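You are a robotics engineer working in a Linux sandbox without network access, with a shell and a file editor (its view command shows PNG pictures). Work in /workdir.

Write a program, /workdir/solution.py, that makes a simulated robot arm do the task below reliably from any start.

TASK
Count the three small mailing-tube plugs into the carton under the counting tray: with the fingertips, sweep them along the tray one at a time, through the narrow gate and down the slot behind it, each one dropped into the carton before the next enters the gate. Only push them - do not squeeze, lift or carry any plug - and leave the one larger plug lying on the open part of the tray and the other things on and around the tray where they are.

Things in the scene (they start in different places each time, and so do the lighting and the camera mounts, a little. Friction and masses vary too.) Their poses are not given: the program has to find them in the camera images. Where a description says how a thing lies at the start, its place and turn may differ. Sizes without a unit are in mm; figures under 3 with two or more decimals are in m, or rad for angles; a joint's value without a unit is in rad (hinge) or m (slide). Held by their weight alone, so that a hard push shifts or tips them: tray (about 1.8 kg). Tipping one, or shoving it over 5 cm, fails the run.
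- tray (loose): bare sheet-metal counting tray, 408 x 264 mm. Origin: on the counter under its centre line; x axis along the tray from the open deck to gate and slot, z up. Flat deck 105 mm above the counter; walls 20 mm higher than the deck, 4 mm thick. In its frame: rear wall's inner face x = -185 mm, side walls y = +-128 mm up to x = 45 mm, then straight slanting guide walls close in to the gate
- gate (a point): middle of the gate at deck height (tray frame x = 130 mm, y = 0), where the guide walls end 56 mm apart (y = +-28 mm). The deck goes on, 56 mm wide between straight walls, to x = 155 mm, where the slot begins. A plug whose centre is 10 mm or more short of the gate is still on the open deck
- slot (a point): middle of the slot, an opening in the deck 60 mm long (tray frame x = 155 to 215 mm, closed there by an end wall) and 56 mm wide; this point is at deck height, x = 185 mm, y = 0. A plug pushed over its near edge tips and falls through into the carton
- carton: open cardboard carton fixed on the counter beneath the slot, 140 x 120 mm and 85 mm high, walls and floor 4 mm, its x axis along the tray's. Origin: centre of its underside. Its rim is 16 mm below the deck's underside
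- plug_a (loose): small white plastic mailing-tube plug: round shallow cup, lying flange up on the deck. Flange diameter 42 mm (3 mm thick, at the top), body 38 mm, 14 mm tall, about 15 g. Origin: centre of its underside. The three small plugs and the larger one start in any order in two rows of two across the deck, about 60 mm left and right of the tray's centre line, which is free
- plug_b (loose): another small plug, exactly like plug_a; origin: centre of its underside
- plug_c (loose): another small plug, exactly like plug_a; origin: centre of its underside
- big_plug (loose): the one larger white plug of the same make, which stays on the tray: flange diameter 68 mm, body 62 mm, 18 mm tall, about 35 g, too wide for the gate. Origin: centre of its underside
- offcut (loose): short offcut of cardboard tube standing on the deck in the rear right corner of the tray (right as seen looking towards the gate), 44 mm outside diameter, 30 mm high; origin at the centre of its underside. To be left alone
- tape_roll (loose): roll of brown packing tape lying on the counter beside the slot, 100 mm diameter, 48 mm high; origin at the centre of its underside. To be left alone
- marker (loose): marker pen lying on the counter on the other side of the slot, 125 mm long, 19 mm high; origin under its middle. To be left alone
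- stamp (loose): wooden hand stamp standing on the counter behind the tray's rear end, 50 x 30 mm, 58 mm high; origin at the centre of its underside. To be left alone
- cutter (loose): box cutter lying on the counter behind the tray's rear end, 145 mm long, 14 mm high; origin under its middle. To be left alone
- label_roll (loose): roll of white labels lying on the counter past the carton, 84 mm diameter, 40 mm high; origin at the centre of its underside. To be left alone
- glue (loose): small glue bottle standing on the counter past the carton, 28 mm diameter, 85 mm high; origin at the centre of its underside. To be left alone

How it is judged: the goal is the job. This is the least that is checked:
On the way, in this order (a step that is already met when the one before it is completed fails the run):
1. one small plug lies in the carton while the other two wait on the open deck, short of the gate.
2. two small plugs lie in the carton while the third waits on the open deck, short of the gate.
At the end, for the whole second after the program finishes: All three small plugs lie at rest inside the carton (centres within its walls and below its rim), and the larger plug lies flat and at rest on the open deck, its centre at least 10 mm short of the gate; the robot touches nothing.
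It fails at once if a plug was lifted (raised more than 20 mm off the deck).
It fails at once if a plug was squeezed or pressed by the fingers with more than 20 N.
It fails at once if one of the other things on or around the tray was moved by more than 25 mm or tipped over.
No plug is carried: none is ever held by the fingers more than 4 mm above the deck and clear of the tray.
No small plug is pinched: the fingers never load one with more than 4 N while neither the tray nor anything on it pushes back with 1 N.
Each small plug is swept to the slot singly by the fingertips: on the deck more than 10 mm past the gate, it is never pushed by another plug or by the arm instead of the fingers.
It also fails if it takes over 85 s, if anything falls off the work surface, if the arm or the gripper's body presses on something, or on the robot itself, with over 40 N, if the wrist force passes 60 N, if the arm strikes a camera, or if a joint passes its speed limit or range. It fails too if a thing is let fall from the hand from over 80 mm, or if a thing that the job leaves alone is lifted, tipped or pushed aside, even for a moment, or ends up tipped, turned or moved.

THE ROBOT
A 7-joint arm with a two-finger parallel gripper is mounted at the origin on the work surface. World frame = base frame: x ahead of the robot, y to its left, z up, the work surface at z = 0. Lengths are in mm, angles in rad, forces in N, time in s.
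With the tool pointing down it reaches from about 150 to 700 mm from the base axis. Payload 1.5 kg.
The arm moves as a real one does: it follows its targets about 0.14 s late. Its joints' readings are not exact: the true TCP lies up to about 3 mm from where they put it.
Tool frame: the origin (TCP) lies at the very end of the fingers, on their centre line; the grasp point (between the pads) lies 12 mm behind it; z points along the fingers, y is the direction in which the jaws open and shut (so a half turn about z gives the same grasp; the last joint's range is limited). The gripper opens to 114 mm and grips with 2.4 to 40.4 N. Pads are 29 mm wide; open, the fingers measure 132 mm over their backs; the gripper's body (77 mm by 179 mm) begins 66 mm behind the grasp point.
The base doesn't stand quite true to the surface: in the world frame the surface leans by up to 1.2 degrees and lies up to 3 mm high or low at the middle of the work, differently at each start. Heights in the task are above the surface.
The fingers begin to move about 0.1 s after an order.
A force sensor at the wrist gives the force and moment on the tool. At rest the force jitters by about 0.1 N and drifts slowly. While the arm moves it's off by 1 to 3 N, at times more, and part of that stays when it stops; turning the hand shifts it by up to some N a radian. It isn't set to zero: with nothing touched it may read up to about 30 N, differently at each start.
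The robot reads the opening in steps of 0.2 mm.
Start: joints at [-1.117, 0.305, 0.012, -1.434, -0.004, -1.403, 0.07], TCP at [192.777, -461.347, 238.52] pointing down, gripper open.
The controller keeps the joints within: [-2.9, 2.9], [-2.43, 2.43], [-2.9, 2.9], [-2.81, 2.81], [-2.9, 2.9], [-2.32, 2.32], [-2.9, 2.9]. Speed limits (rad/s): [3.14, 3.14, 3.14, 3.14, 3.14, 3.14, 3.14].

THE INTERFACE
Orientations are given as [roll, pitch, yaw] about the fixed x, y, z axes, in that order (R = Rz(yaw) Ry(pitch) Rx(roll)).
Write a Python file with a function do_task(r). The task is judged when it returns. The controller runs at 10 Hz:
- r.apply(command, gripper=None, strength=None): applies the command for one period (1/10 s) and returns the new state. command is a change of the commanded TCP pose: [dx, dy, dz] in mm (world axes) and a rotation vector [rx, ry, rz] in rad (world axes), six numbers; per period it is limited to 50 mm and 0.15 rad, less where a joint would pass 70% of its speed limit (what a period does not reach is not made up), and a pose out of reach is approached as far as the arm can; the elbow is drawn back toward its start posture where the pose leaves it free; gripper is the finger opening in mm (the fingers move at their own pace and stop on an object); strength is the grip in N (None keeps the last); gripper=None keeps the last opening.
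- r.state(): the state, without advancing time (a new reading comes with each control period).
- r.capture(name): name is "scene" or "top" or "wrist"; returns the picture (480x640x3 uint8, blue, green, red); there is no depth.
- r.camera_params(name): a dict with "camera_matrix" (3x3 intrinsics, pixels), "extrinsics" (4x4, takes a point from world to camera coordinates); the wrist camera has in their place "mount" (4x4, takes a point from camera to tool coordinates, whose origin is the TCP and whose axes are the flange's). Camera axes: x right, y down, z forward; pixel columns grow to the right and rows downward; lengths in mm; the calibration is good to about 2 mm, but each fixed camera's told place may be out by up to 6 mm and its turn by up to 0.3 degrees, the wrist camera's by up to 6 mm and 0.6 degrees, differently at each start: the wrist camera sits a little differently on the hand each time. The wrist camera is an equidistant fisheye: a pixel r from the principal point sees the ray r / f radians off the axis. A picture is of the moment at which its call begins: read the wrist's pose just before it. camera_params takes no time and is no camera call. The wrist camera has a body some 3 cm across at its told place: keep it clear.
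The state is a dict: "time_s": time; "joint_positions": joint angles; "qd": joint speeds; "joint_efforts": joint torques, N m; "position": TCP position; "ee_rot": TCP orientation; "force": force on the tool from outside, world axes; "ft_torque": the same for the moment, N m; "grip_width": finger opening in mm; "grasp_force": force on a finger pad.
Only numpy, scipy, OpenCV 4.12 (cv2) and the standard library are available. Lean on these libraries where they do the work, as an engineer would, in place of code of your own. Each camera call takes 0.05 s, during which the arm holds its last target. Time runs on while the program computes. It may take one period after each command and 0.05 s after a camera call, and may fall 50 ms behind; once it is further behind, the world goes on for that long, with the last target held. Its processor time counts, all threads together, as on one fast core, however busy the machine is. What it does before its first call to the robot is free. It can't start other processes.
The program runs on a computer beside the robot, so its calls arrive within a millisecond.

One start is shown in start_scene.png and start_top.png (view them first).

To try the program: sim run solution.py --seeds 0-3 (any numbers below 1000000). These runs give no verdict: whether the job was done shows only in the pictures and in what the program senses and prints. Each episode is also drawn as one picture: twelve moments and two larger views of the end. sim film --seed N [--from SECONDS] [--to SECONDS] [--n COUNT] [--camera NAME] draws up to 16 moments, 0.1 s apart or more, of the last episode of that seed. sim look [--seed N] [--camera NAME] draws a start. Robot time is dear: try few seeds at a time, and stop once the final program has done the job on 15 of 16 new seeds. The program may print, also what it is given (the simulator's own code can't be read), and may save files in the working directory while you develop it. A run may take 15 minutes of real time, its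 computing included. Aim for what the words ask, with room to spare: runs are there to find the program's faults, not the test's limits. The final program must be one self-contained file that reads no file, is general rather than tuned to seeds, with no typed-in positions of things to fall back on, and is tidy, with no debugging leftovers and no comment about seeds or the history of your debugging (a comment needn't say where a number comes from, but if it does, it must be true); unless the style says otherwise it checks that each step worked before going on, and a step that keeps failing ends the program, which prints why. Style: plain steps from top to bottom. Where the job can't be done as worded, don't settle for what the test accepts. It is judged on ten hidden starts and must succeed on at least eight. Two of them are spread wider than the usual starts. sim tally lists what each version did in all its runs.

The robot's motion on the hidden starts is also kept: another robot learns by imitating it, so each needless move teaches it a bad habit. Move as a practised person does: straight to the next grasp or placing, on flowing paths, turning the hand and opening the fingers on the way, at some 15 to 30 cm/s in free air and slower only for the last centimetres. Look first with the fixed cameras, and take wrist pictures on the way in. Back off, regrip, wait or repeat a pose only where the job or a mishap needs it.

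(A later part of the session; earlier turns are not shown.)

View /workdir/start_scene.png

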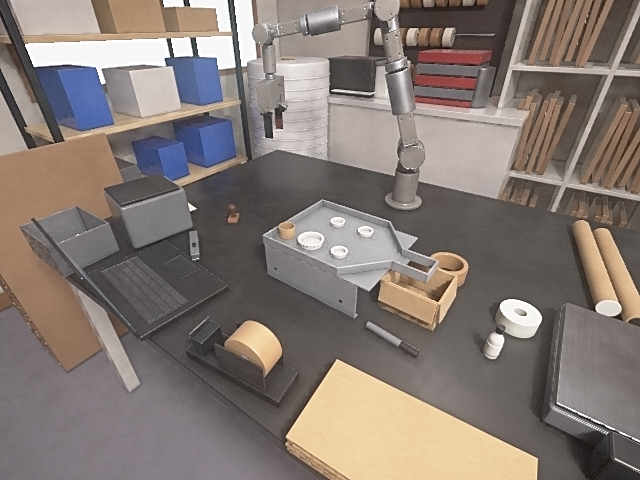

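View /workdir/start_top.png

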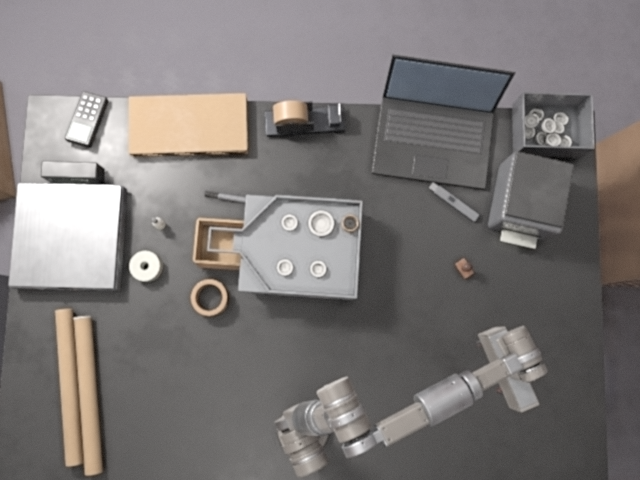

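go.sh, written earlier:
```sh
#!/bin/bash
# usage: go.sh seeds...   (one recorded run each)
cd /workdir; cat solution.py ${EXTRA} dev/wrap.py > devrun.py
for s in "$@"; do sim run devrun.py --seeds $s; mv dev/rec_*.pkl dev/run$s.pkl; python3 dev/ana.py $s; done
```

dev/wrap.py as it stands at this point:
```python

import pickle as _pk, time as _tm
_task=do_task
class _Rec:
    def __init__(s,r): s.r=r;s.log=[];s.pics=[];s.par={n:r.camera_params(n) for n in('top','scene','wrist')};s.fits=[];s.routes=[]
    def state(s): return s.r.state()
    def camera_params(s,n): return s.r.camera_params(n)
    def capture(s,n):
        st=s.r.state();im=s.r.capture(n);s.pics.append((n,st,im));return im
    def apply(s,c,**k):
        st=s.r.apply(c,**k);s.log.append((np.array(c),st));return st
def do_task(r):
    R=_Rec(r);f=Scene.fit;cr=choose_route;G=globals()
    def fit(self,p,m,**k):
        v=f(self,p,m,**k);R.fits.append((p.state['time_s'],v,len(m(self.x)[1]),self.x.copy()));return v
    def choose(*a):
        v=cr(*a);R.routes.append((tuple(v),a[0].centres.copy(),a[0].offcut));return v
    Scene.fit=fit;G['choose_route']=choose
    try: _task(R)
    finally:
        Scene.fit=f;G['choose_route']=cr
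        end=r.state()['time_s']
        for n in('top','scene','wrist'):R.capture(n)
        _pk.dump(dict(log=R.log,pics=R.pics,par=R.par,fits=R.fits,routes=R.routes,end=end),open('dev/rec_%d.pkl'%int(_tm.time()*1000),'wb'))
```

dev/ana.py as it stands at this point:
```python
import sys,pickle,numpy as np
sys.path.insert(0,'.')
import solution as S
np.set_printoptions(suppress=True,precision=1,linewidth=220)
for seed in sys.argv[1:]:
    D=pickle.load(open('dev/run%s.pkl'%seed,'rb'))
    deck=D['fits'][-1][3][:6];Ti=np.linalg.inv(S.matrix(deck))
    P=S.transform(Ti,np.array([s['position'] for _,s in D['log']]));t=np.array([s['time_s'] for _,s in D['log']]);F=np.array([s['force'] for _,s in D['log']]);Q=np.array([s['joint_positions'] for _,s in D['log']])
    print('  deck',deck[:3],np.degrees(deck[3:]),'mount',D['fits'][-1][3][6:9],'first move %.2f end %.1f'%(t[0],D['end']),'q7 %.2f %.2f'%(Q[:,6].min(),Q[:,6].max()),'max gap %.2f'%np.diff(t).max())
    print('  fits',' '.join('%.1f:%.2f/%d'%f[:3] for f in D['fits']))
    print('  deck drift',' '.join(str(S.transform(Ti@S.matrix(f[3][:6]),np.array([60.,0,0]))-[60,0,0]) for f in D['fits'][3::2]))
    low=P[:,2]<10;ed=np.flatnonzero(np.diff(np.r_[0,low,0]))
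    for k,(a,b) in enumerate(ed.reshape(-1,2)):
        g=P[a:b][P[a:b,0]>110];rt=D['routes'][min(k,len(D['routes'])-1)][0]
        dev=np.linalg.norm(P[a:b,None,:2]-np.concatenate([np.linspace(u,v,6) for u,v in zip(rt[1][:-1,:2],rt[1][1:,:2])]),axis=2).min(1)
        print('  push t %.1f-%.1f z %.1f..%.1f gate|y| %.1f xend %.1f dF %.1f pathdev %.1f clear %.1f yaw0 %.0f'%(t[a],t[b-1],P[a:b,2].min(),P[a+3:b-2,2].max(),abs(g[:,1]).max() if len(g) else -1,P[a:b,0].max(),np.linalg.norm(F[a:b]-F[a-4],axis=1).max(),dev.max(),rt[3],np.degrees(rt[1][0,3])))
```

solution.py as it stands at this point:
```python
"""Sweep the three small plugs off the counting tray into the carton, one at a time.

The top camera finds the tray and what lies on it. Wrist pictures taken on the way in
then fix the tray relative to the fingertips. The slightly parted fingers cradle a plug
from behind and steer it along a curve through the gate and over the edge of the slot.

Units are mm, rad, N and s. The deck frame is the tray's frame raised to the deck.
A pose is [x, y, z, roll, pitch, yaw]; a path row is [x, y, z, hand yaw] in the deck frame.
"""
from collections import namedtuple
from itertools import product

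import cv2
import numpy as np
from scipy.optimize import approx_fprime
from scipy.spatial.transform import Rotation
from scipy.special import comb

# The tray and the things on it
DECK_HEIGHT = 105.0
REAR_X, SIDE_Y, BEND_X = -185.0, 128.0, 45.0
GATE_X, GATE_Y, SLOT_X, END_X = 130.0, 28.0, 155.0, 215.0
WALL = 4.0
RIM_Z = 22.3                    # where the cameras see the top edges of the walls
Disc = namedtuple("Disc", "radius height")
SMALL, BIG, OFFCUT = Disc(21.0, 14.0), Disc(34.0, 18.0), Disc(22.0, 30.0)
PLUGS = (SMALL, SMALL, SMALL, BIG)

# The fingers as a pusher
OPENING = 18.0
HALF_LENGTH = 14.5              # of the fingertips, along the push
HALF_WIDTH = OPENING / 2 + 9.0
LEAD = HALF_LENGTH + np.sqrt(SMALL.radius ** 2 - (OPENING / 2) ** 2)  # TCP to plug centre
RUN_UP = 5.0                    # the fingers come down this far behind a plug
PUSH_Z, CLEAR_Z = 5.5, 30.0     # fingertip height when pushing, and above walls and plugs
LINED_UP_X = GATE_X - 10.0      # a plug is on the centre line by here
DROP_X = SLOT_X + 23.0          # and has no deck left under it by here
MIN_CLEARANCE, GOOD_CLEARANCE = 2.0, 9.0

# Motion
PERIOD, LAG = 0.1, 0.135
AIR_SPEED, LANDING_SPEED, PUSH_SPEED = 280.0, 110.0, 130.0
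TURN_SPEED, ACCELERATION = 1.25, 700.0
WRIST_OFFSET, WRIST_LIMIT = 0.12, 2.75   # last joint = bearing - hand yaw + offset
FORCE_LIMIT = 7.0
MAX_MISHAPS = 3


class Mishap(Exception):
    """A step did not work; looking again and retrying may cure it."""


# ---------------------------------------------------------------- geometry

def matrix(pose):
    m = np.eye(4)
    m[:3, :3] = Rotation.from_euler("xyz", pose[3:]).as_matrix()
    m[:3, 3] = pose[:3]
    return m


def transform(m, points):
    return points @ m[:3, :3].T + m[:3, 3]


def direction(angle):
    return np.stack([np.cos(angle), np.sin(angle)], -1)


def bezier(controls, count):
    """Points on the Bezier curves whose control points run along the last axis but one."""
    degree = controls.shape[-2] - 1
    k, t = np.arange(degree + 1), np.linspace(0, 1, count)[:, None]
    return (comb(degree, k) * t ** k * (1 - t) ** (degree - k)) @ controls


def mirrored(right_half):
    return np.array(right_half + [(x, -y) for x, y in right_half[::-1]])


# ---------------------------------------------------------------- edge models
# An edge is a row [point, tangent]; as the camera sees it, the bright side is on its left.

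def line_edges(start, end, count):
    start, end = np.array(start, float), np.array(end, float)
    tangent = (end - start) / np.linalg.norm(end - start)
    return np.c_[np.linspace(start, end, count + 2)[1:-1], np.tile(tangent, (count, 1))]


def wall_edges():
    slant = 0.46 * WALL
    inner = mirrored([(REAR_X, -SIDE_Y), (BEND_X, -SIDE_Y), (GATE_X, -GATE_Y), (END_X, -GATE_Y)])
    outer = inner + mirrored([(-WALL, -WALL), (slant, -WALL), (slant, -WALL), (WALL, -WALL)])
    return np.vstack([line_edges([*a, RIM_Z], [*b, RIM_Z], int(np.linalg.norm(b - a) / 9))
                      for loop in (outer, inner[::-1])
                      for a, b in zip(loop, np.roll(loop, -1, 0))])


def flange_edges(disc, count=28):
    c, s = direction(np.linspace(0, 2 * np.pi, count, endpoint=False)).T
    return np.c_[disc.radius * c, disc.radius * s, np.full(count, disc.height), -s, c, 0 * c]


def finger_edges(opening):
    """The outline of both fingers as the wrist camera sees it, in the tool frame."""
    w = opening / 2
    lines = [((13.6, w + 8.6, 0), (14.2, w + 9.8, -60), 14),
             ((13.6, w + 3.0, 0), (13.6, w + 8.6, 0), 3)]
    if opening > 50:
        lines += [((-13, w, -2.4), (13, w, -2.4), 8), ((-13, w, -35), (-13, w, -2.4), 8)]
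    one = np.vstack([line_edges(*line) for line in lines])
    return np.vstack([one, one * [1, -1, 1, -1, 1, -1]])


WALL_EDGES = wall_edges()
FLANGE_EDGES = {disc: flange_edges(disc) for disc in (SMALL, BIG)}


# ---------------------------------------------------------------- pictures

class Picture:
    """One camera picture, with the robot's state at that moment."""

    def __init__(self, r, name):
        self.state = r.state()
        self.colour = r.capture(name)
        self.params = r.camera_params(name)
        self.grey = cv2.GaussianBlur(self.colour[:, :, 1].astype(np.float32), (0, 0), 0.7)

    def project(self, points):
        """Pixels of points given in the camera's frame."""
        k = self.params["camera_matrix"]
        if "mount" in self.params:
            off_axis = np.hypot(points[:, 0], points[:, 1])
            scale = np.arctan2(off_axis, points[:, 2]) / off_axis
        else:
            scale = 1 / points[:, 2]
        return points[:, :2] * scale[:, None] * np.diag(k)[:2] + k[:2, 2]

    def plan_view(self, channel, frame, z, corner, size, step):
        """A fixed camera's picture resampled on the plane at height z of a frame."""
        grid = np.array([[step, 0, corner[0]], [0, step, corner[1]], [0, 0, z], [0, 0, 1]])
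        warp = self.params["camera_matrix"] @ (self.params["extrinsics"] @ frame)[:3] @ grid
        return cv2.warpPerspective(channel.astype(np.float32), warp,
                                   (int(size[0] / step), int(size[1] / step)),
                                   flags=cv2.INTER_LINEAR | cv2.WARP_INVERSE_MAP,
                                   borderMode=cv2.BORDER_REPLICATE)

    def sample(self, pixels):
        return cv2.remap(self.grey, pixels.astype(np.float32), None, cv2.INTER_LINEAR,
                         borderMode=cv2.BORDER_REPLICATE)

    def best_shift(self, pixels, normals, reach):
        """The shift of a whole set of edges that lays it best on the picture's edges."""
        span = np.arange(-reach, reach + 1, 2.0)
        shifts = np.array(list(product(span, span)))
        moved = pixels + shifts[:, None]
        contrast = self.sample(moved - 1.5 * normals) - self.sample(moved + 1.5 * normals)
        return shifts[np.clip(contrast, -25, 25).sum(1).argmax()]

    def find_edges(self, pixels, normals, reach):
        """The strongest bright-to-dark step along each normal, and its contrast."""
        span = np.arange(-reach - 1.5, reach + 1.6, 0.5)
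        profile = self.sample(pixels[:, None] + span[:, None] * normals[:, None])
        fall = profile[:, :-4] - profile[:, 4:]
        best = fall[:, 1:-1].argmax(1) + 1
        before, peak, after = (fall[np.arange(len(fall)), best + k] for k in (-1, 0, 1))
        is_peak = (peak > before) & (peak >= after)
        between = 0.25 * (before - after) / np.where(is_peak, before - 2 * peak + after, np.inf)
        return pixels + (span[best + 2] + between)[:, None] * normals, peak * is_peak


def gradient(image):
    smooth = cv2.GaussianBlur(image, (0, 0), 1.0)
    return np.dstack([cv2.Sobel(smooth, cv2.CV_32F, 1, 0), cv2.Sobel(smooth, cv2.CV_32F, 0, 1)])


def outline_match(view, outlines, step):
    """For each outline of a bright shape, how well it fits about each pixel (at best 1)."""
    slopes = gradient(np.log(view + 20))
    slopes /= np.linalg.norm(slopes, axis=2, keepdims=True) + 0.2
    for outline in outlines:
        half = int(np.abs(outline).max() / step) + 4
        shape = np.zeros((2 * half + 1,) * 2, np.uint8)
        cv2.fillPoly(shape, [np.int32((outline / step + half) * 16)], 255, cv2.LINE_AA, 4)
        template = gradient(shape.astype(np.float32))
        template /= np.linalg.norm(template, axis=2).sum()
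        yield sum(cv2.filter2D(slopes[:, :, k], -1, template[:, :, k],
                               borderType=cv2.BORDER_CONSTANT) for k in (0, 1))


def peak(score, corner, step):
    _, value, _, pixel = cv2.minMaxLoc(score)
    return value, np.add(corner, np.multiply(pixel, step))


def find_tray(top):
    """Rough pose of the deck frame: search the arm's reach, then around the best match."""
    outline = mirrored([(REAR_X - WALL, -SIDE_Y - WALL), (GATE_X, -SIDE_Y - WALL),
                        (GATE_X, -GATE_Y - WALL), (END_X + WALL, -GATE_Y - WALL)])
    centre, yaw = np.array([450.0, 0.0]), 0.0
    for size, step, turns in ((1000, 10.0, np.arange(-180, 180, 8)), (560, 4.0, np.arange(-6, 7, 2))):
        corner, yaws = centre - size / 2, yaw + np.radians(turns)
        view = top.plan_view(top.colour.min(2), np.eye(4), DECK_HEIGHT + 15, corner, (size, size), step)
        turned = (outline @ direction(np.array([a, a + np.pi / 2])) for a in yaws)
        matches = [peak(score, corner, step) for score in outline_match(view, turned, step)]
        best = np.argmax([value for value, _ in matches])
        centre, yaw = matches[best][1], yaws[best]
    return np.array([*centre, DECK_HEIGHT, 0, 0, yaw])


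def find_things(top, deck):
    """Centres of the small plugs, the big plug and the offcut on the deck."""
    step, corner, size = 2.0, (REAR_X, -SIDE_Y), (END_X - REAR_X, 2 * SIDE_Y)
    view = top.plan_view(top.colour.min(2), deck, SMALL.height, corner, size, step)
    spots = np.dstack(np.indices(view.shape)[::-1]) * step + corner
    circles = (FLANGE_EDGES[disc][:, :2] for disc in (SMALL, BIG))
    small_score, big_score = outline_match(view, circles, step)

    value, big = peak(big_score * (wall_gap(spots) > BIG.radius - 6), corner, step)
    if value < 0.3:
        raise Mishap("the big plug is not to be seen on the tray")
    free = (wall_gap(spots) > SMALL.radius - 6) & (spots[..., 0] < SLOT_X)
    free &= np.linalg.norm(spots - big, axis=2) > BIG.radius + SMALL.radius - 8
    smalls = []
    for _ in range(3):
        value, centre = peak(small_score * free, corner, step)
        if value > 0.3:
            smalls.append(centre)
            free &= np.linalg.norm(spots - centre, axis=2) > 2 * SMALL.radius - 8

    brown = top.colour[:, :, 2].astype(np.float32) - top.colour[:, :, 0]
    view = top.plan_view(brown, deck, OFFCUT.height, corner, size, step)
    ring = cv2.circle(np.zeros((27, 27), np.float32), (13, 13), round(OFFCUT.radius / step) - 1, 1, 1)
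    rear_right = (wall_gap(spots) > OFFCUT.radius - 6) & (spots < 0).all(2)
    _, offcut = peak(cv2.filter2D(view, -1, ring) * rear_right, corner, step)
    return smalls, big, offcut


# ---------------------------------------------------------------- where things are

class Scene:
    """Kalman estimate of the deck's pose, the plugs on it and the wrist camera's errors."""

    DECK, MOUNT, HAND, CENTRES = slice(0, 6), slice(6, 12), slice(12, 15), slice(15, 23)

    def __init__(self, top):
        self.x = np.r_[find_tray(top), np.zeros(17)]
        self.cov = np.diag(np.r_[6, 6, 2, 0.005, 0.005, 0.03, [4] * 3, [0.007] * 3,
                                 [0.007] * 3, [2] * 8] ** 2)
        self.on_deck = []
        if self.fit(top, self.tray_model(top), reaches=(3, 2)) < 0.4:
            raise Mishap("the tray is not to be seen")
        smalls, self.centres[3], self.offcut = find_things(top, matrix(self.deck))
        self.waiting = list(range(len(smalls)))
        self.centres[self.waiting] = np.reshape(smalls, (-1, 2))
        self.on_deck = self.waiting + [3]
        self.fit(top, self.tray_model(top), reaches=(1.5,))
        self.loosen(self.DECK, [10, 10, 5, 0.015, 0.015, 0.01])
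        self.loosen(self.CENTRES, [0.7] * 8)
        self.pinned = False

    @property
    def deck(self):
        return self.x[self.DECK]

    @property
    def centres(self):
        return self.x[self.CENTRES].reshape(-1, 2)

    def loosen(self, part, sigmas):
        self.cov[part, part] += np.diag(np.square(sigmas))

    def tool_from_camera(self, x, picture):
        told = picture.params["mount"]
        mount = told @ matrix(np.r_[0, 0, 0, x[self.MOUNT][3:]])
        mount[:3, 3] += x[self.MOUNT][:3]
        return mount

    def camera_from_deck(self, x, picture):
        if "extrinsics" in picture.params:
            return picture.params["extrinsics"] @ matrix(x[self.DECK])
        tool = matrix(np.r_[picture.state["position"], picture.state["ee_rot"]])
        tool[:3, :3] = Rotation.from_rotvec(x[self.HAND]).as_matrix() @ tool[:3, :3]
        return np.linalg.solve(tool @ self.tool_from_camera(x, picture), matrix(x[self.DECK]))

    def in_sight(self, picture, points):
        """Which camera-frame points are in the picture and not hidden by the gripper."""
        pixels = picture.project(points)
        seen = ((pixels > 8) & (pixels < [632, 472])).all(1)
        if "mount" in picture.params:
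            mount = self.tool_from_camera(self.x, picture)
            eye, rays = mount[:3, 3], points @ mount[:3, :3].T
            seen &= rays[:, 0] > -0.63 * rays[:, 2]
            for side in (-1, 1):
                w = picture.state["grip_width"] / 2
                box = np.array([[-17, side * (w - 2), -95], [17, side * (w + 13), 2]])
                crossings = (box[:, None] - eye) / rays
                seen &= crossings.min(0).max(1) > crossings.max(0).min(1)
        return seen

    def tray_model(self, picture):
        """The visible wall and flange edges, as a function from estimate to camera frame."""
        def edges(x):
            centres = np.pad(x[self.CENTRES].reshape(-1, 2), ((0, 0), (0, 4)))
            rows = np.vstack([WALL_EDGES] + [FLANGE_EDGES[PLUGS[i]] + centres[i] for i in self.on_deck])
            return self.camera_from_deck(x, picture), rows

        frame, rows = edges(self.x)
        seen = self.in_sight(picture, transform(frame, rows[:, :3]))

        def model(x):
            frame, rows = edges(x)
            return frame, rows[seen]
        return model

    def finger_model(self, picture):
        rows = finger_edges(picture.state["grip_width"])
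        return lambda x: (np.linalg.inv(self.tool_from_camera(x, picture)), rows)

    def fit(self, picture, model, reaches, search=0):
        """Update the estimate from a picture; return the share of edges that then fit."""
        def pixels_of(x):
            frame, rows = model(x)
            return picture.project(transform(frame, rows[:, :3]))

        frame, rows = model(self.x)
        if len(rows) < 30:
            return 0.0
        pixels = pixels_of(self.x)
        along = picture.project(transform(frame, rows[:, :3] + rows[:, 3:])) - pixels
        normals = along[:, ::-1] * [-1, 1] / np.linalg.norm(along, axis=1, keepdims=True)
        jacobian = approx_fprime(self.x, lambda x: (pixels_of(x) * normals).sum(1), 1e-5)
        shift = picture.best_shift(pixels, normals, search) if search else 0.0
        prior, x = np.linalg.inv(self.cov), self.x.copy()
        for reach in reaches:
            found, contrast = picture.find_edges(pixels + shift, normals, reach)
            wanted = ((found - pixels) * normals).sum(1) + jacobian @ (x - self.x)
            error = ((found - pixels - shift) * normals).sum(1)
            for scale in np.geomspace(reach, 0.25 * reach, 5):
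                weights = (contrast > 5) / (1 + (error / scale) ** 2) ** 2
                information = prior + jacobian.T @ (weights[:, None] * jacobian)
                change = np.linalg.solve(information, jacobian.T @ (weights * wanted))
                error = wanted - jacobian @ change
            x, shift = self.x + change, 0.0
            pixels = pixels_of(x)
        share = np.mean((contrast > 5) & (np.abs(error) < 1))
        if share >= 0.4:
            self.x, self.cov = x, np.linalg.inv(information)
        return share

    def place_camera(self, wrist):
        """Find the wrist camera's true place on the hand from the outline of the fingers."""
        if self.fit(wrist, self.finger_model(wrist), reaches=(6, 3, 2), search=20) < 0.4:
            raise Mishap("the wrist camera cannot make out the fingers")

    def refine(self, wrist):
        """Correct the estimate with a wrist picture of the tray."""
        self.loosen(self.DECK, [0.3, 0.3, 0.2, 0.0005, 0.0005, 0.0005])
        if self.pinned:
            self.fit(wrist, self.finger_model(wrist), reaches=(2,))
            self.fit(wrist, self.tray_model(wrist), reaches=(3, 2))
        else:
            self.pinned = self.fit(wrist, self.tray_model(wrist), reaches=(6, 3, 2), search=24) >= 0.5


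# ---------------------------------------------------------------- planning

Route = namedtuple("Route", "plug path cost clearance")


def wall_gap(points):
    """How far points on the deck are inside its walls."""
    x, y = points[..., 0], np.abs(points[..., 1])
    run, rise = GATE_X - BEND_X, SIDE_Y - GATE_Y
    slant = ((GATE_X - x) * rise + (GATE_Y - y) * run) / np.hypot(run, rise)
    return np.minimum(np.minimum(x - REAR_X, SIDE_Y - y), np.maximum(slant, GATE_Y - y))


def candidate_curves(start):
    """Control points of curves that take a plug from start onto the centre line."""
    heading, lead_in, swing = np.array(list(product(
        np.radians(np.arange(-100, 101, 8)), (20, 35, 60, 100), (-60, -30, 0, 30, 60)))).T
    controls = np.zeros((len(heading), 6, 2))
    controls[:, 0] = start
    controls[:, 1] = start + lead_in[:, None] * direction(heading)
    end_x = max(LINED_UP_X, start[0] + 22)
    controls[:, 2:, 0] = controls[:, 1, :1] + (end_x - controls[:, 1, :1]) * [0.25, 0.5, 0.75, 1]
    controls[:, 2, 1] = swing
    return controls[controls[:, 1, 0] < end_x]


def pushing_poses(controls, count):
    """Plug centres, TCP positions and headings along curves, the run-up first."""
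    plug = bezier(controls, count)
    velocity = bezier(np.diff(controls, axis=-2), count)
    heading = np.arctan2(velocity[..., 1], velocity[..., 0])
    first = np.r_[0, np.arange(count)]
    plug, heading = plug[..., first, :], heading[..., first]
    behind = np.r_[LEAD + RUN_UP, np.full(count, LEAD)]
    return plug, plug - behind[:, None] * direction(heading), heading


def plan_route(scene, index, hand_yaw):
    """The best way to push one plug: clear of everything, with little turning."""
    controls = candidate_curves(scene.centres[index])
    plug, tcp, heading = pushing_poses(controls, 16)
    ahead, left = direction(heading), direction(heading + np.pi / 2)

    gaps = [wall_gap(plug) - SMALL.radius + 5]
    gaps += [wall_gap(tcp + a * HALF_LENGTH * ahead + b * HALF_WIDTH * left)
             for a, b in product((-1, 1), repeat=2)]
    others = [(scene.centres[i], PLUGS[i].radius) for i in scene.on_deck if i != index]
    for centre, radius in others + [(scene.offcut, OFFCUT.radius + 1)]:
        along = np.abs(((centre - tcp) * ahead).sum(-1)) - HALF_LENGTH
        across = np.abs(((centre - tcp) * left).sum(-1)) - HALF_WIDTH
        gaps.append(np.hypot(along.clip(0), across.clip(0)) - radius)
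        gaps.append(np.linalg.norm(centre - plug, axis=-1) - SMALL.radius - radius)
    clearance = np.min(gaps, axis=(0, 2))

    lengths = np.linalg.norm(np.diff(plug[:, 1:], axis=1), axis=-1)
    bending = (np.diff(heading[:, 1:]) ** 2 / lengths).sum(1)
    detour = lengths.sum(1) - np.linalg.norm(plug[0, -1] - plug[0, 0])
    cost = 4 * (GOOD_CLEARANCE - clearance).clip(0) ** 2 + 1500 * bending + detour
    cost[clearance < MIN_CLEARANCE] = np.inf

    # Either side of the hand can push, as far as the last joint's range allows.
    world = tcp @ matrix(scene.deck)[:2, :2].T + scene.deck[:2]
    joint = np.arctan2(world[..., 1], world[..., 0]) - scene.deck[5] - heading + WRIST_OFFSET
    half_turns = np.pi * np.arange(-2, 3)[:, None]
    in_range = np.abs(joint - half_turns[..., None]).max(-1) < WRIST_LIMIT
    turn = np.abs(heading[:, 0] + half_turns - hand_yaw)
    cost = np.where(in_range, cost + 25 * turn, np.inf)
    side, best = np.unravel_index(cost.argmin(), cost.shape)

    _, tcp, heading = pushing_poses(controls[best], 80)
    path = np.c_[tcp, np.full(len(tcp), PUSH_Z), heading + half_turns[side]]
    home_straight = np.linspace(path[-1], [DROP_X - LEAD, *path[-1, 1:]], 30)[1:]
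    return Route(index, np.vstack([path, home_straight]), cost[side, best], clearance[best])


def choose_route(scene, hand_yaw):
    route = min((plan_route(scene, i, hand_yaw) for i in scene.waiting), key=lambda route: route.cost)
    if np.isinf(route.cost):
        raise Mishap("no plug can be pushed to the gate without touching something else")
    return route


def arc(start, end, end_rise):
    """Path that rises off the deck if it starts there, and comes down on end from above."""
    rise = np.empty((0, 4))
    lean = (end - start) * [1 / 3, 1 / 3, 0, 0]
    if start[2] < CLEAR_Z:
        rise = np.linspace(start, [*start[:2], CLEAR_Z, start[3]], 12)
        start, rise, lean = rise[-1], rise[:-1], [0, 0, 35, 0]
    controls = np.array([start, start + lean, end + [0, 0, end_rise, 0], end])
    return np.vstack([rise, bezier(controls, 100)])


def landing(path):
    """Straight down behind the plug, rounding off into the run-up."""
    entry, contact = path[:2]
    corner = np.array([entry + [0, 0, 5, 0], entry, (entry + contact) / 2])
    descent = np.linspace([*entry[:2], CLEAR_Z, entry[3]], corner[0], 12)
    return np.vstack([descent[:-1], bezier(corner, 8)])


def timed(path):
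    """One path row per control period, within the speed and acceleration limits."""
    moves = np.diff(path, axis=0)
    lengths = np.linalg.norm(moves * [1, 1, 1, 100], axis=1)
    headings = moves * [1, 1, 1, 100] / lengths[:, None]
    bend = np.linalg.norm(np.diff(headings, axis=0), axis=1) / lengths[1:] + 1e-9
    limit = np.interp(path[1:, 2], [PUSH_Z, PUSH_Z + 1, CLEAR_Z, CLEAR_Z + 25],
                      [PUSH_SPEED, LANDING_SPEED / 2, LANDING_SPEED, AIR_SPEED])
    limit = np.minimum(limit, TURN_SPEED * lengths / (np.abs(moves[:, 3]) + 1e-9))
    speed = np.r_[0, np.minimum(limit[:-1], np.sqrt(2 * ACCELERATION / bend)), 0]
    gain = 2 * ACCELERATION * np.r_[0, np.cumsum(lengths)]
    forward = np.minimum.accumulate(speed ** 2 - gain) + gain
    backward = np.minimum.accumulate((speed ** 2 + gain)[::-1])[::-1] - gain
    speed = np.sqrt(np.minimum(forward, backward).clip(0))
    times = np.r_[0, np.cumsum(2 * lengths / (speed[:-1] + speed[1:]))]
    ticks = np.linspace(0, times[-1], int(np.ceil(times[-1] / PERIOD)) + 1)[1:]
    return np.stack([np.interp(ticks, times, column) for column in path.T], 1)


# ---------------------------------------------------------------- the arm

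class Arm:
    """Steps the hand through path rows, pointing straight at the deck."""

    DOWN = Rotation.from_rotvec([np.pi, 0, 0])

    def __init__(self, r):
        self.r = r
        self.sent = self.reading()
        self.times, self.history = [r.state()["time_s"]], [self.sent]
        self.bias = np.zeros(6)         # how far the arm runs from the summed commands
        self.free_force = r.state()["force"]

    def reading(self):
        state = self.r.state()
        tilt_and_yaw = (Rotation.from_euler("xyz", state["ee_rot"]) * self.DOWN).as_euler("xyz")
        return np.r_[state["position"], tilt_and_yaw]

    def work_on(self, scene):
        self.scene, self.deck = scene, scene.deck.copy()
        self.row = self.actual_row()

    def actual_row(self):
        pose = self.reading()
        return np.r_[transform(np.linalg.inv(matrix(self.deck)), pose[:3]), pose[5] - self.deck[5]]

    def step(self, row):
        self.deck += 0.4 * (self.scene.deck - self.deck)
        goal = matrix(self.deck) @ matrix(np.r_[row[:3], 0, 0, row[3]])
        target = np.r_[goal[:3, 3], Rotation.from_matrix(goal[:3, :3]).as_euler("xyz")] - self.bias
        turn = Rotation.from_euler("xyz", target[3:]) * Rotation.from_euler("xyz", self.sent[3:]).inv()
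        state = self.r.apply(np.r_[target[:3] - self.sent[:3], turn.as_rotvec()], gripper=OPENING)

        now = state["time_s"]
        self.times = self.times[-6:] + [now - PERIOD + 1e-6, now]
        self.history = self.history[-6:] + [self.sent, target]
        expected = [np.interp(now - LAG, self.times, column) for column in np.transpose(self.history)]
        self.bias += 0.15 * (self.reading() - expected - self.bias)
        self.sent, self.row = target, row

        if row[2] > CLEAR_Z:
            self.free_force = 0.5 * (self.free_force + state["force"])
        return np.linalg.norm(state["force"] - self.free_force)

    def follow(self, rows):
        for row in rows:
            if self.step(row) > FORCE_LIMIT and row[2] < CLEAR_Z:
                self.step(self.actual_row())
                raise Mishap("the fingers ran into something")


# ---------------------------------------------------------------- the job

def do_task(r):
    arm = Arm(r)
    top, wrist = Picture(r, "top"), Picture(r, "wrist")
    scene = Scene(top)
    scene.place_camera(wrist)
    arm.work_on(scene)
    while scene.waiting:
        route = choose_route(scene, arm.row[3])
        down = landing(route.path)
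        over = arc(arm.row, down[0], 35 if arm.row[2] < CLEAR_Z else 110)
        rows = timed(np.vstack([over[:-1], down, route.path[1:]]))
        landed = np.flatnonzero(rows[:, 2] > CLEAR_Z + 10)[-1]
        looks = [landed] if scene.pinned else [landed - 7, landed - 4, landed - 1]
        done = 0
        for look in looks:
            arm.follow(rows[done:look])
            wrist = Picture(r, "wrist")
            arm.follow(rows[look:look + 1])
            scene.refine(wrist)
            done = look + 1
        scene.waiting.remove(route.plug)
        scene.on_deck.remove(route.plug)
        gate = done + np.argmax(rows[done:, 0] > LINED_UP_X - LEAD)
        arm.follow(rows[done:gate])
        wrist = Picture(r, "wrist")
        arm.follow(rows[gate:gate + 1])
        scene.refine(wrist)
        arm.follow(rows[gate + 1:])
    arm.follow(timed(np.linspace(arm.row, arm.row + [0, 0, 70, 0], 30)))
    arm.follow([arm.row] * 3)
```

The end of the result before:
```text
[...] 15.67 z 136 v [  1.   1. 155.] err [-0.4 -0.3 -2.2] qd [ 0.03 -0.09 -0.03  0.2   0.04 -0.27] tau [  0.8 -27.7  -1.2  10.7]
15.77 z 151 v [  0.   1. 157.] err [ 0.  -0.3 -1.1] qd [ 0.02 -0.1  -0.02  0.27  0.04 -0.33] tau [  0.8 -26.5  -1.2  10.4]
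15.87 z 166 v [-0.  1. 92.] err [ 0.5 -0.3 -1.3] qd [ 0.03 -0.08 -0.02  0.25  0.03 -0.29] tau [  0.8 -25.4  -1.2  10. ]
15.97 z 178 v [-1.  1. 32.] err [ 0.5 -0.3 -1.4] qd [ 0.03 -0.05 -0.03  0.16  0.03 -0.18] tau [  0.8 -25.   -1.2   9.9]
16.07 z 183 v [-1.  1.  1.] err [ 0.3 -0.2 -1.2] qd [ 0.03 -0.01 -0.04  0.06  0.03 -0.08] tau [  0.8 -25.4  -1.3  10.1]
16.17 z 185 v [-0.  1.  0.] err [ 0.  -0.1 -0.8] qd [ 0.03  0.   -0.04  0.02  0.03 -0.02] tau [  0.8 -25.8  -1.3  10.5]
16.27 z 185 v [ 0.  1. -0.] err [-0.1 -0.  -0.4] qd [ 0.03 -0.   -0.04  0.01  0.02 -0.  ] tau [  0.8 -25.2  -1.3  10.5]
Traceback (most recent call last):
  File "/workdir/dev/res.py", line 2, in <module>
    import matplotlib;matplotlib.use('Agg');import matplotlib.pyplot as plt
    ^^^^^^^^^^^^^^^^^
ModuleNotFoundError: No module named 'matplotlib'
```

```bash
cd /workdir; python3 - <<'E'
s=open('solution.py').read()
def rep(a,b):
    global s
    assert s.count(a)==1,a
    s=s.replace(a,b)
def between(a,b,new):
    global s
    i=s.index(a);j=s.index(b,i) if b else len(s)
    s=s[:i]+new+s[j:]
between("PUSH_Z, CLEAR_Z","class Mishap",'''PUSH_Z, CLEAR_Z = 7.0, 33.0     # fingertip height when pushing, and above all on the tray
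LANDING_Z = 4.0                 # aimed low: joint friction holds a descending hand high
LINED_UP_X = GATE_X - 10.0      # a plug is on the centre line by here
DROP_X = SLOT_X + 23.0          # and has no deck left under it by here
MIN_CLEARANCE, GOOD_CLEARANCE = 3.0, 11.0

# The arm
START_TCP = np.array([192.777, -461.347, 238.52])
PERIOD = 0.1
AIR_SPEED, PUSH_SPEED, TURN_SPEED, ACCELERATION = 280.0, 125.0, 1.25, 550.0
WRIST_OFFSET, WRIST_LIMIT = 0.12, 2.75   # last joint = bearing - hand yaw + offset
FORCE_LIMIT = 8.0
SETTLING_TIME = 1.0
MAX_MISHAPS = 3


''')
between("    def __init__(self, top):","    @property",'''    def __init__(self):
        self.x, self.cov = np.zeros(23), np.zeros((23, 23))
        self.loosen(self.MOUNT, [4, 4, 4, 0.007, 0.007, 0.007])
        self.loosen(self.HAND, [0.007] * 3)     # error of the hand's orientation as read
        self.waiting = []                       # indices of the small plugs still to be pushed
        self.offcut = None
        self.pinned = False                     # has the wrist camera fixed the deck's pose?

''')
rep('''    def loosen(self, part, sigmas):
        self.cov[part, part] += np.diag(np.square(sigmas))
''','''    @property
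    def standing(self):
        """Indices of the plugs that lie where the estimate has them."""
        return self.waiting + [PLUGS.index(BIG)]

    def loosen(self, part, sigmas):
        self.cov[part, part] += np.diag(np.square(sigmas))

    def restart(self, part, values, sigmas):
        self.x[part] = values
        self.cov[part, :] = self.cov[:, part] = 0
        self.loosen(part, sigmas)
''')
rep('''    def tray_model(self, picture):
        """The visible wall and flange edges, as a function from estimate to camera frame."""''','''    def tray_model(self, picture, plugs):
        """The visible wall and flange edges, and their frame, as a function of the estimate."""''')
rep("for i in self.on_deck])","for i in plugs])")
rep("for i in scene.on_deck if","for i in scene.standing if")
rep("if len(rows) < 30:","if len(rows) < 34:")
between("    def place_camera","# ------------------------------------------------------"+"---------- planning",'''    def survey(self, top):
        """Find the tray and what lies on it, afresh, in the top camera's picture."""
        self.pinned = False
        self.restart(self.DECK, find_tray(top), [6, 6, 2, 0.005, 0.005, 0.03])
        self.restart(self.CENTRES, 0, [2] * 8)
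        if self.fit(top, self.tray_model(top, []), reaches=(3, 2)) < MIN_SHARE:
            raise Mishap("the top camera cannot make out the tray")
        smalls, big, self.offcut = find_things(top, matrix(self.deck))
        self.waiting = list(range(len(smalls)))
        self.centres[self.standing] = smalls + [big]
        self.fit(top, self.tray_model(top, self.standing), reaches=(1.5,))
        self.loosen(self.DECK, [10, 10, 5, 0.015, 0.015, 0.01])   # the top camera's own error
        self.loosen(self.CENTRES, [0.7] * 8)

    def place_camera(self, wrist):
        """Find the wrist camera's true place on the hand from the outline of the fingers."""
        if self.fit(wrist, self.finger_model(wrist), reaches=(6, 3, 2), search=24) < MIN_SHARE:
            raise Mishap("the wrist camera cannot make out the fingers")

    def refine(self, wrist):
        """Correct the estimate with a wrist picture of the tray."""
        self.loosen(self.DECK, [0.3, 0.3, 0.2, 0.0005, 0.0005, 0.0005])
        self.fit(wrist, self.finger_model(wrist), reaches=(2,))
        reaches, search = ((4, 2), 0) if self.pinned else ((6, 3, 2), 36)
        self.pinned = self.fit(wrist, self.tray_model(wrist, self.standing), reaches, search) >= MIN_SHARE

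    def plug_evidence(self, wrist, xs, ys):
        """The best share of a small flange's visible outline seen about any of these centres."""
        centres = np.array(list(product(xs, ys, [SMALL.height])))
        outward = np.pad(direction(np.linspace(0, 2 * np.pi, 48, endpoint=False)), ((0, 0), (0, 1)))
        frame, seen, grey = self.camera_from_deck(self.x, wrist), True, []
        for radius in (SMALL.radius - 2.5, SMALL.radius + 3):
            points = transform(frame, (centres[:, None] + radius * outward).reshape(-1, 3))
            seen &= self.in_sight(wrist, points).reshape(len(centres), -1)
            grey.append(wrist.sample(wrist.project(points).reshape(len(centres), -1, 2)))
        brighter = seen & (grey[0] > 1.12 * grey[1])
        return (brighter.sum(1) / seen.sum(1).clip(4)).max()


''')
rep("if share >= 0.4:","if share >= MIN_SHARE:")
rep("PLUGS = (SMALL, SMALL, SMALL, BIG)\n","PLUGS = (SMALL, SMALL, SMALL, BIG)\nMIN_SHARE = 0.4                 # of a model's edges that must fit for a picture to count\n")
rep("np.arange(-100, 101, 8)","np.arange(-96, 97, 6)")
between("    detour = lengths","    cost[clearance <",'''    direct = np.linalg.norm(plug[0, -1] - plug[0, 0])
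    cost = 3 * (GOOD_CLEARANCE - clearance).clip(0) ** 2 + 1500 * bending
    cost += (lengths.sum(1) - direct) + 0.25 * direct       # no detours; near plugs first
''')
between("    _, tcp, heading = pushing_poses(controls[best]","def choose_route",'''    _, tcp, heading = pushing_poses(controls[best], 80)
    travel = np.linalg.norm(tcp - tcp[0], axis=1)
    height = np.interp(travel, [RUN_UP, RUN_UP + 15], [LANDING_Z, PUSH_Z])
    path = np.c_[tcp, height, heading + half_turns[side]]
    home_straight = np.linspace(path[-1], [DROP_X - LEAD, *path[-1, 1:]], 30)[1:]
    return Route(index, np.vstack([path, home_straight]), cost[side, best], clearance[best])


''')
between("def arc(","def landing",'''def rise(start, back, height):
    """Up off the deck, drawing back from the slot."""
    return np.linspace(start, [start[0] - back, start[1], height, start[3]], 12)


def flight(start, end):
    """Through the air and onto end from above; from the deck it is a low hop."""
    if start[2] > CLEAR_Z:
        controls = np.array([start, start + (end - start) * [1 / 3, 1 / 3, 0, 0], end + [0, 0, 110, 0], end])
        return bezier(controls, 100)
    up = rise(start, 15, CLEAR_Z)
    controls = np.array([up[-1], 2 * up[-1] - up[0], end + [0, 0, 40, 0], end])
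    return np.vstack([up[:-1], bezier(controls, 100)])


''')
between("    limit = np.interp(path[1:, 2]","    limit = np.minimum","    limit = np.interp(path[1:, 2], [CLEAR_Z, CLEAR_Z + 25], [PUSH_SPEED, AIR_SPEED])\n")
rep("np.sqrt(2 * ACCELERATION / bend)","np.sqrt(ACCELERATION / bend)")
between("class Arm:",None,'''class Arm:
    """Steps the hand through path rows, pointing straight at the deck."""

    def __init__(self, r, scene):
        self.r, self.scene = r, scene
        state = r.state()
        # Commands add up from the start pose, which the resting arm misses by a few mm.
        at_start = np.linalg.norm(state["position"] - START_TCP) < 15
        position = START_TCP if at_start else state["position"]
        self.home = self.target = matrix(np.r_[position, 0, 0, state["ee_rot"][2]])
        self.usual_force = state["force"]
        self.deck = scene.deck.copy()   # eases towards the estimate, so corrections are smooth

    def row_of(self, pose):
        """The path row of a world pose given as a matrix."""
        position = transform(np.linalg.inv(matrix(self.deck)), pose[:3, 3])
        return np.r_[position, np.arctan2(pose[1, 0], pose[0, 0]) - self.deck[5]]

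    @property
    def row(self):
        return self.row_of(self.target)

    def step(self, row):
        """Command one row; return the sudden part of the force on the hand."""
        self.deck += 0.4 * (self.scene.deck - self.deck)
        target = matrix(self.deck) @ matrix(np.r_[row[:3], 0, 0, row[3]])
        turn = Rotation.from_matrix(target[:3, :3] @ self.target[:3, :3].T).as_rotvec()
        state = self.r.apply(np.r_[target[:3, 3] - self.target[:3, 3], turn], gripper=OPENING)
        self.target = target
        surprise = state["force"] - self.usual_force
        self.usual_force = self.usual_force + 0.2 * surprise
        return np.linalg.norm(surprise)

    def follow(self, rows, guarded=True):
        for row in rows:
            if self.step(row) > FORCE_LIMIT and guarded and row[2] < CLEAR_Z:
                state = self.r.state()
                self.step(self.row_of(matrix(np.r_[state["position"], state["ee_rot"]])))
                raise Mishap("the fingers ran into something")

    def stand_clear(self):
        """Go back to the start pose, out of the top camera's way."""
        home, row = self.row_of(self.home), self.row
        if np.linalg.norm(home - row) > 1:
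            up = rise(row, 0, max(row[2] + 5, CLEAR_Z))
            away = flight(home, up[-1])[::-1]
            self.follow(timed(np.vstack([up[:-1], away])), guarded=False)
            self.follow([home] * 3)


# ---------------------------------------------------------------- the job

def look_from_above(r, arm, scene, counts):
    """Find everything with the top camera, expecting one of these numbers of small plugs."""
    top, wrist = Picture(r, "top"), Picture(r, "wrist")
    scene.place_camera(wrist)
    scene.survey(top)
    arm.deck = scene.deck.copy()
    if len(scene.waiting) not in counts:
        raise Mishap(f"the top camera sees {len(scene.waiting)} small plugs on the deck")


def sweep_one_plug(r, arm, scene):
    route = choose_route(scene, arm.row[3])
    down = landing(route.path)
    rows = timed(np.vstack([flight(arm.row, down[0])[:-1], down, route.path[1:]]))
    airborne = np.flatnonzero(rows[:, 2] > CLEAR_Z)[-1]
    done = 0

    # On the way in, fix the tray relative to the fingertips before they go down.
    if not scene.pinned:
        to_go = np.linalg.norm(rows[:airborne, :3] - down[0, :3], axis=1)
        for distance in (190, 110, 45):
            look = np.count_nonzero(to_go > distance)
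            arm.follow(rows[done:look])
            scene.refine(Picture(r, "wrist"))
            done = look
        if not scene.pinned:
            raise Mishap("the wrist camera cannot make out the tray")

    # Come down behind the plug and steer it towards the gate; it must still be with us there.
    scene.waiting.remove(route.plug)
    near_gate = airborne + np.argmax(rows[airborne:, 0] > GATE_X - 25 - LEAD)
    near_gate = max(near_gate, airborne + np.argmax(rows[airborne:, 2] < PUSH_Z) + 4)
    arm.follow(rows[done:near_gate])
    wrist = Picture(r, "wrist")
    scene.refine(wrist)
    tcp = transform(np.linalg.inv(matrix(scene.deck)), wrist.state["position"])
    heading = wrist.state["ee_rot"][2] - scene.deck[5] - route.path[-1, 3]
    x, y = tcp[:2] + LEAD * direction(heading)
    if x < SLOT_X - 10 and scene.plug_evidence(wrist, x + np.arange(-4, 9), y + np.arange(-4, 5, 2)) < 0.7:
        raise Mishap("the plug slipped away from the fingers")

    # Push it through the gate and over the edge; it must be gone from the deck.
    arm.follow(rows[near_gate:])
    wrist = Picture(r, "wrist")
    scene.refine(wrist)
    if scene.plug_evidence(wrist, np.arange(GATE_X - 30, SLOT_X, 2), np.arange(-9, 10, 3)) > 0.7:
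        raise Mishap("the plug did not go down the slot")


def do_task(r):
    scene = Scene()
    arm = Arm(r, scene)
    counts = [3]            # how many small plugs may be on the deck
    for _ in range(MAX_MISHAPS + 1):
        try:
            look_from_above(r, arm, scene, counts)
            while scene.waiting:
                counts = [len(scene.waiting), len(scene.waiting) - 1]
                sweep_one_plug(r, arm, scene)
            break
        except Mishap as mishap:
            print(f"Mishap: {mishap}.")
            arm.stand_clear()
    else:
        print("Giving up: the job keeps failing.")
        return

    # Lift the fingers out of the gate and let the last plug come to rest.
    if arm.row[2] < CLEAR_Z:
        arm.follow(timed(rise(arm.row, 35, 2 * CLEAR_Z)), guarded=False)
    arm.follow([arm.row] * round(SETTLING_TIME / PERIOD))
    print("Three small plugs swept into the carton.")
''')
open('solution.py','w').write(s)

w=open('dev/wrap.py').read()
w=w.replace("def fit(self,p,m,**k):\n        v=f(self,p,m,**k)","def fit(self,p,m,*a,**k):\n        v=f(self,p,m,*a,**k)")
w=w.replace("    Scene.fit=fit;","    pe=Scene.plug_evidence;R.ev=[]\n    def ev(self,*a):\n        v=pe(self,*a);R.ev.append(v);return v\n    Scene.plug_evidence=ev;Scene.fit=fit;").replace("Scene.fit=f;","Scene.fit=f;Scene.plug_evidence=pe;").replace("end=end)","end=end,ev=R.ev)")
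open('dev/wrap.py','w').write(w)
a=open('dev/ana.py').read()
a=a.replace("D['fits'][3::2]))","D['fits'][4::2]),'evid',[round(float(e),2) for e in D['ev']])")
a=a.replace("        print('  push t","""        a0=a-np.argmax(P[a::-1,2]>31)+1;land=np.linalg.norm(P[a0:a,:2]-rt[1][0,:2],axis=1)
        zc=np.interp(5,np.linalg.norm(P[a-1:a+6,:2]-rt[1][0,:2],axis=1),P[a-1:a+6,2])
        print('  land',land,'zc %.1f'%zc,end='')
        print('  push t""")
open('dev/ana.py','w').write(a)
E
dev/go.sh 0 4 3
```

```text
seed 0: stopped at 0.25 s: the program stopped with an error, or used up its computing time (0.25 s)
  peaks (forces smoothed over 0.04 s; joint_speed as a share of its limit): {'wrist_N': 0.63, 'joint_speed': 0.01}
  printed:
    Traceback (most recent call last):
      File "/workdir/devrun.py", line 669, in do_task
        try: _task(R)
             ~~~~~^^^
      File "/workdir/devrun.py", line 631, in do_task
        look_from_above(r, arm, scene, counts)
        ~~~~~~~~~~~~~~~^^^^^^^^^^^^^^^^^^^^^^^
      File "/workdir/devrun.py", line 579, in look_from_above
        scene.place_camera(wrist)
        ~~~~~~~~~~~~~~~~~~^^^^^^^
      File "/workdir/devrun.py", line 373, in place_camera
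        if self.fit(wrist, self.finger_model(wrist), reaches=(6, 3, 2), search=24) < MIN_SHARE:
           ~~~~~~~~^^^^^^^^^^^^^^^^^^^^^^^^^^^^^^^^^^^^^^^^^^^^^^^^^^^^^^^^^^^^^^^
      File "/workdir/devrun.py", line 662, in fit
        v=f(self,p,m,*a,**k);R.fits.append((p.state['time_s'],v,len(m(self.x)[1]),self.x.copy()));return v
      File "/workdir/devrun.py", line 340, in fit
        prior, x = np.linalg.inv(self.cov), self.x.copy()
                   ~~~~~~~~~~~~~^^^^^^^^^^
    numpy.linalg.LinAlgError: Singular matrix
1 run
seed 4: stopped at 0.25 s: the program stopped with an error, or used up its computing time (0.25 s)
  peaks (forces smoothed over 0.04 s; joint_speed as a share of its limit): {'wrist_N': 0.33, 'joint_speed': 0.01}
  printed:
    Traceback (most recent call last):
      File "/workdir/devrun.py", line 669, in do_task
        try: _task(R)
             ~~~~~^^^
      File "/workdir/devrun.py", line 631, in do_task
        look_from_above(r, arm, scene, counts)
        ~~~~~~~~~~~~~~~^^^^^^^^^^^^^^^^^^^^^^^
      File "/workdir/devrun.py", line 579, in look_from_above
        scene.place_camera(wrist)
        ~~~~~~~~~~~~~~~~~~^^^^^^^
      File "/workdir/devrun.py", line 373, in place_camera
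        if self.fit(wrist, self.finger_model(wrist), reaches=(6, 3, 2), search=24) < MIN_SHARE:
           ~~~~~~~~^^^^^^^^^^^^^^^^^^^^^^^^^^^^^^^^^^^^^^^^^^^^^^^^^^^^^^^^^^^^^^^
      File "/workdir/devrun.py", line 662, in fit
        v=f(self,p,m,*a,**k);R.fits.append((p.state['time_s'],v,len(m(self.x)[1]),self.x.copy()));return v
      File "/workdir/devrun.py", line 340, in fit
        prior, x = np.linalg.inv(self.cov), self.x.copy()
                   ~~~~~~~~~~~~~^^^^^^^^^^
    numpy.linalg.LinAlgError: Singular matrix
1 run
seed 3: stopped at 0.25 s: the program stopped with an error, or used up its computing time (0.25 s)
  peaks (forces smoothed over 0.04 s; joint_speed as a share of its limit): {'wrist_N': 0.1, 'joint_speed': 0.0}
  printed:
    Traceback (most recent call last):
      File "/workdir/devrun.py", line 669, in do_task
        try: _task(R)
             ~~~~~^^^
      File "/workdir/devrun.py", line 631, in do_task
        look_from_above(r, arm, scene, counts)
        ~~~~~~~~~~~~~~~^^^^^^^^^^^^^^^^^^^^^^^
      File "/workdir/devrun.py", line 579, in look_from_above
        scene.place_camera(wrist)
        ~~~~~~~~~~~~~~~~~~^^^^^^^
      File "/workdir/devrun.py", line 373, in place_camera
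        if self.fit(wrist, self.finger_model(wrist), reaches=(6, 3, 2), search=24) < MIN_SHARE:
           ~~~~~~~~^^^^^^^^^^^^^^^^^^^^^^^^^^^^^^^^^^^^^^^^^^^^^^^^^^^^^^^^^^^^^^^
      File "/workdir/devrun.py", line 662, in fit
        v=f(self,p,m,*a,**k);R.fits.append((p.state['time_s'],v,len(m(self.x)[1]),self.x.copy()));return v
      File "/workdir/devrun.py", line 340, in fit
        prior, x = np.linalg.inv(self.cov), self.x.copy()
                   ~~~~~~~~~~~~~^^^^^^^^^^
    numpy.linalg.LinAlgError: Singular matrix
1 run
Traceback (most recent call last):
  File "/workdir/dev/ana.py", line 7, in <module>
    deck=D['fits'][-1][3][:6];Ti=np.linalg.inv(S.matrix(deck))
         ~~~~~~~~~^^^^
IndexError: list index out of range
Traceback (most recent call last):
  File "/workdir/dev/ana.py", line 7, in <module>
    deck=D['fits'][-1][3][:6];Ti=np.linalg.inv(S.matrix(deck))
         ~~~~~~~~~^^^^
IndexError: list index out of range
Traceback (most recent call last):
  File "/workdir/dev/ana.py", line 7, in <module>
    deck=D['fits'][-1][3][:6];Ti=np.linalg.inv(S.matrix(deck))
         ~~~~~~~~~^^^^
IndexError: list index out of range
```

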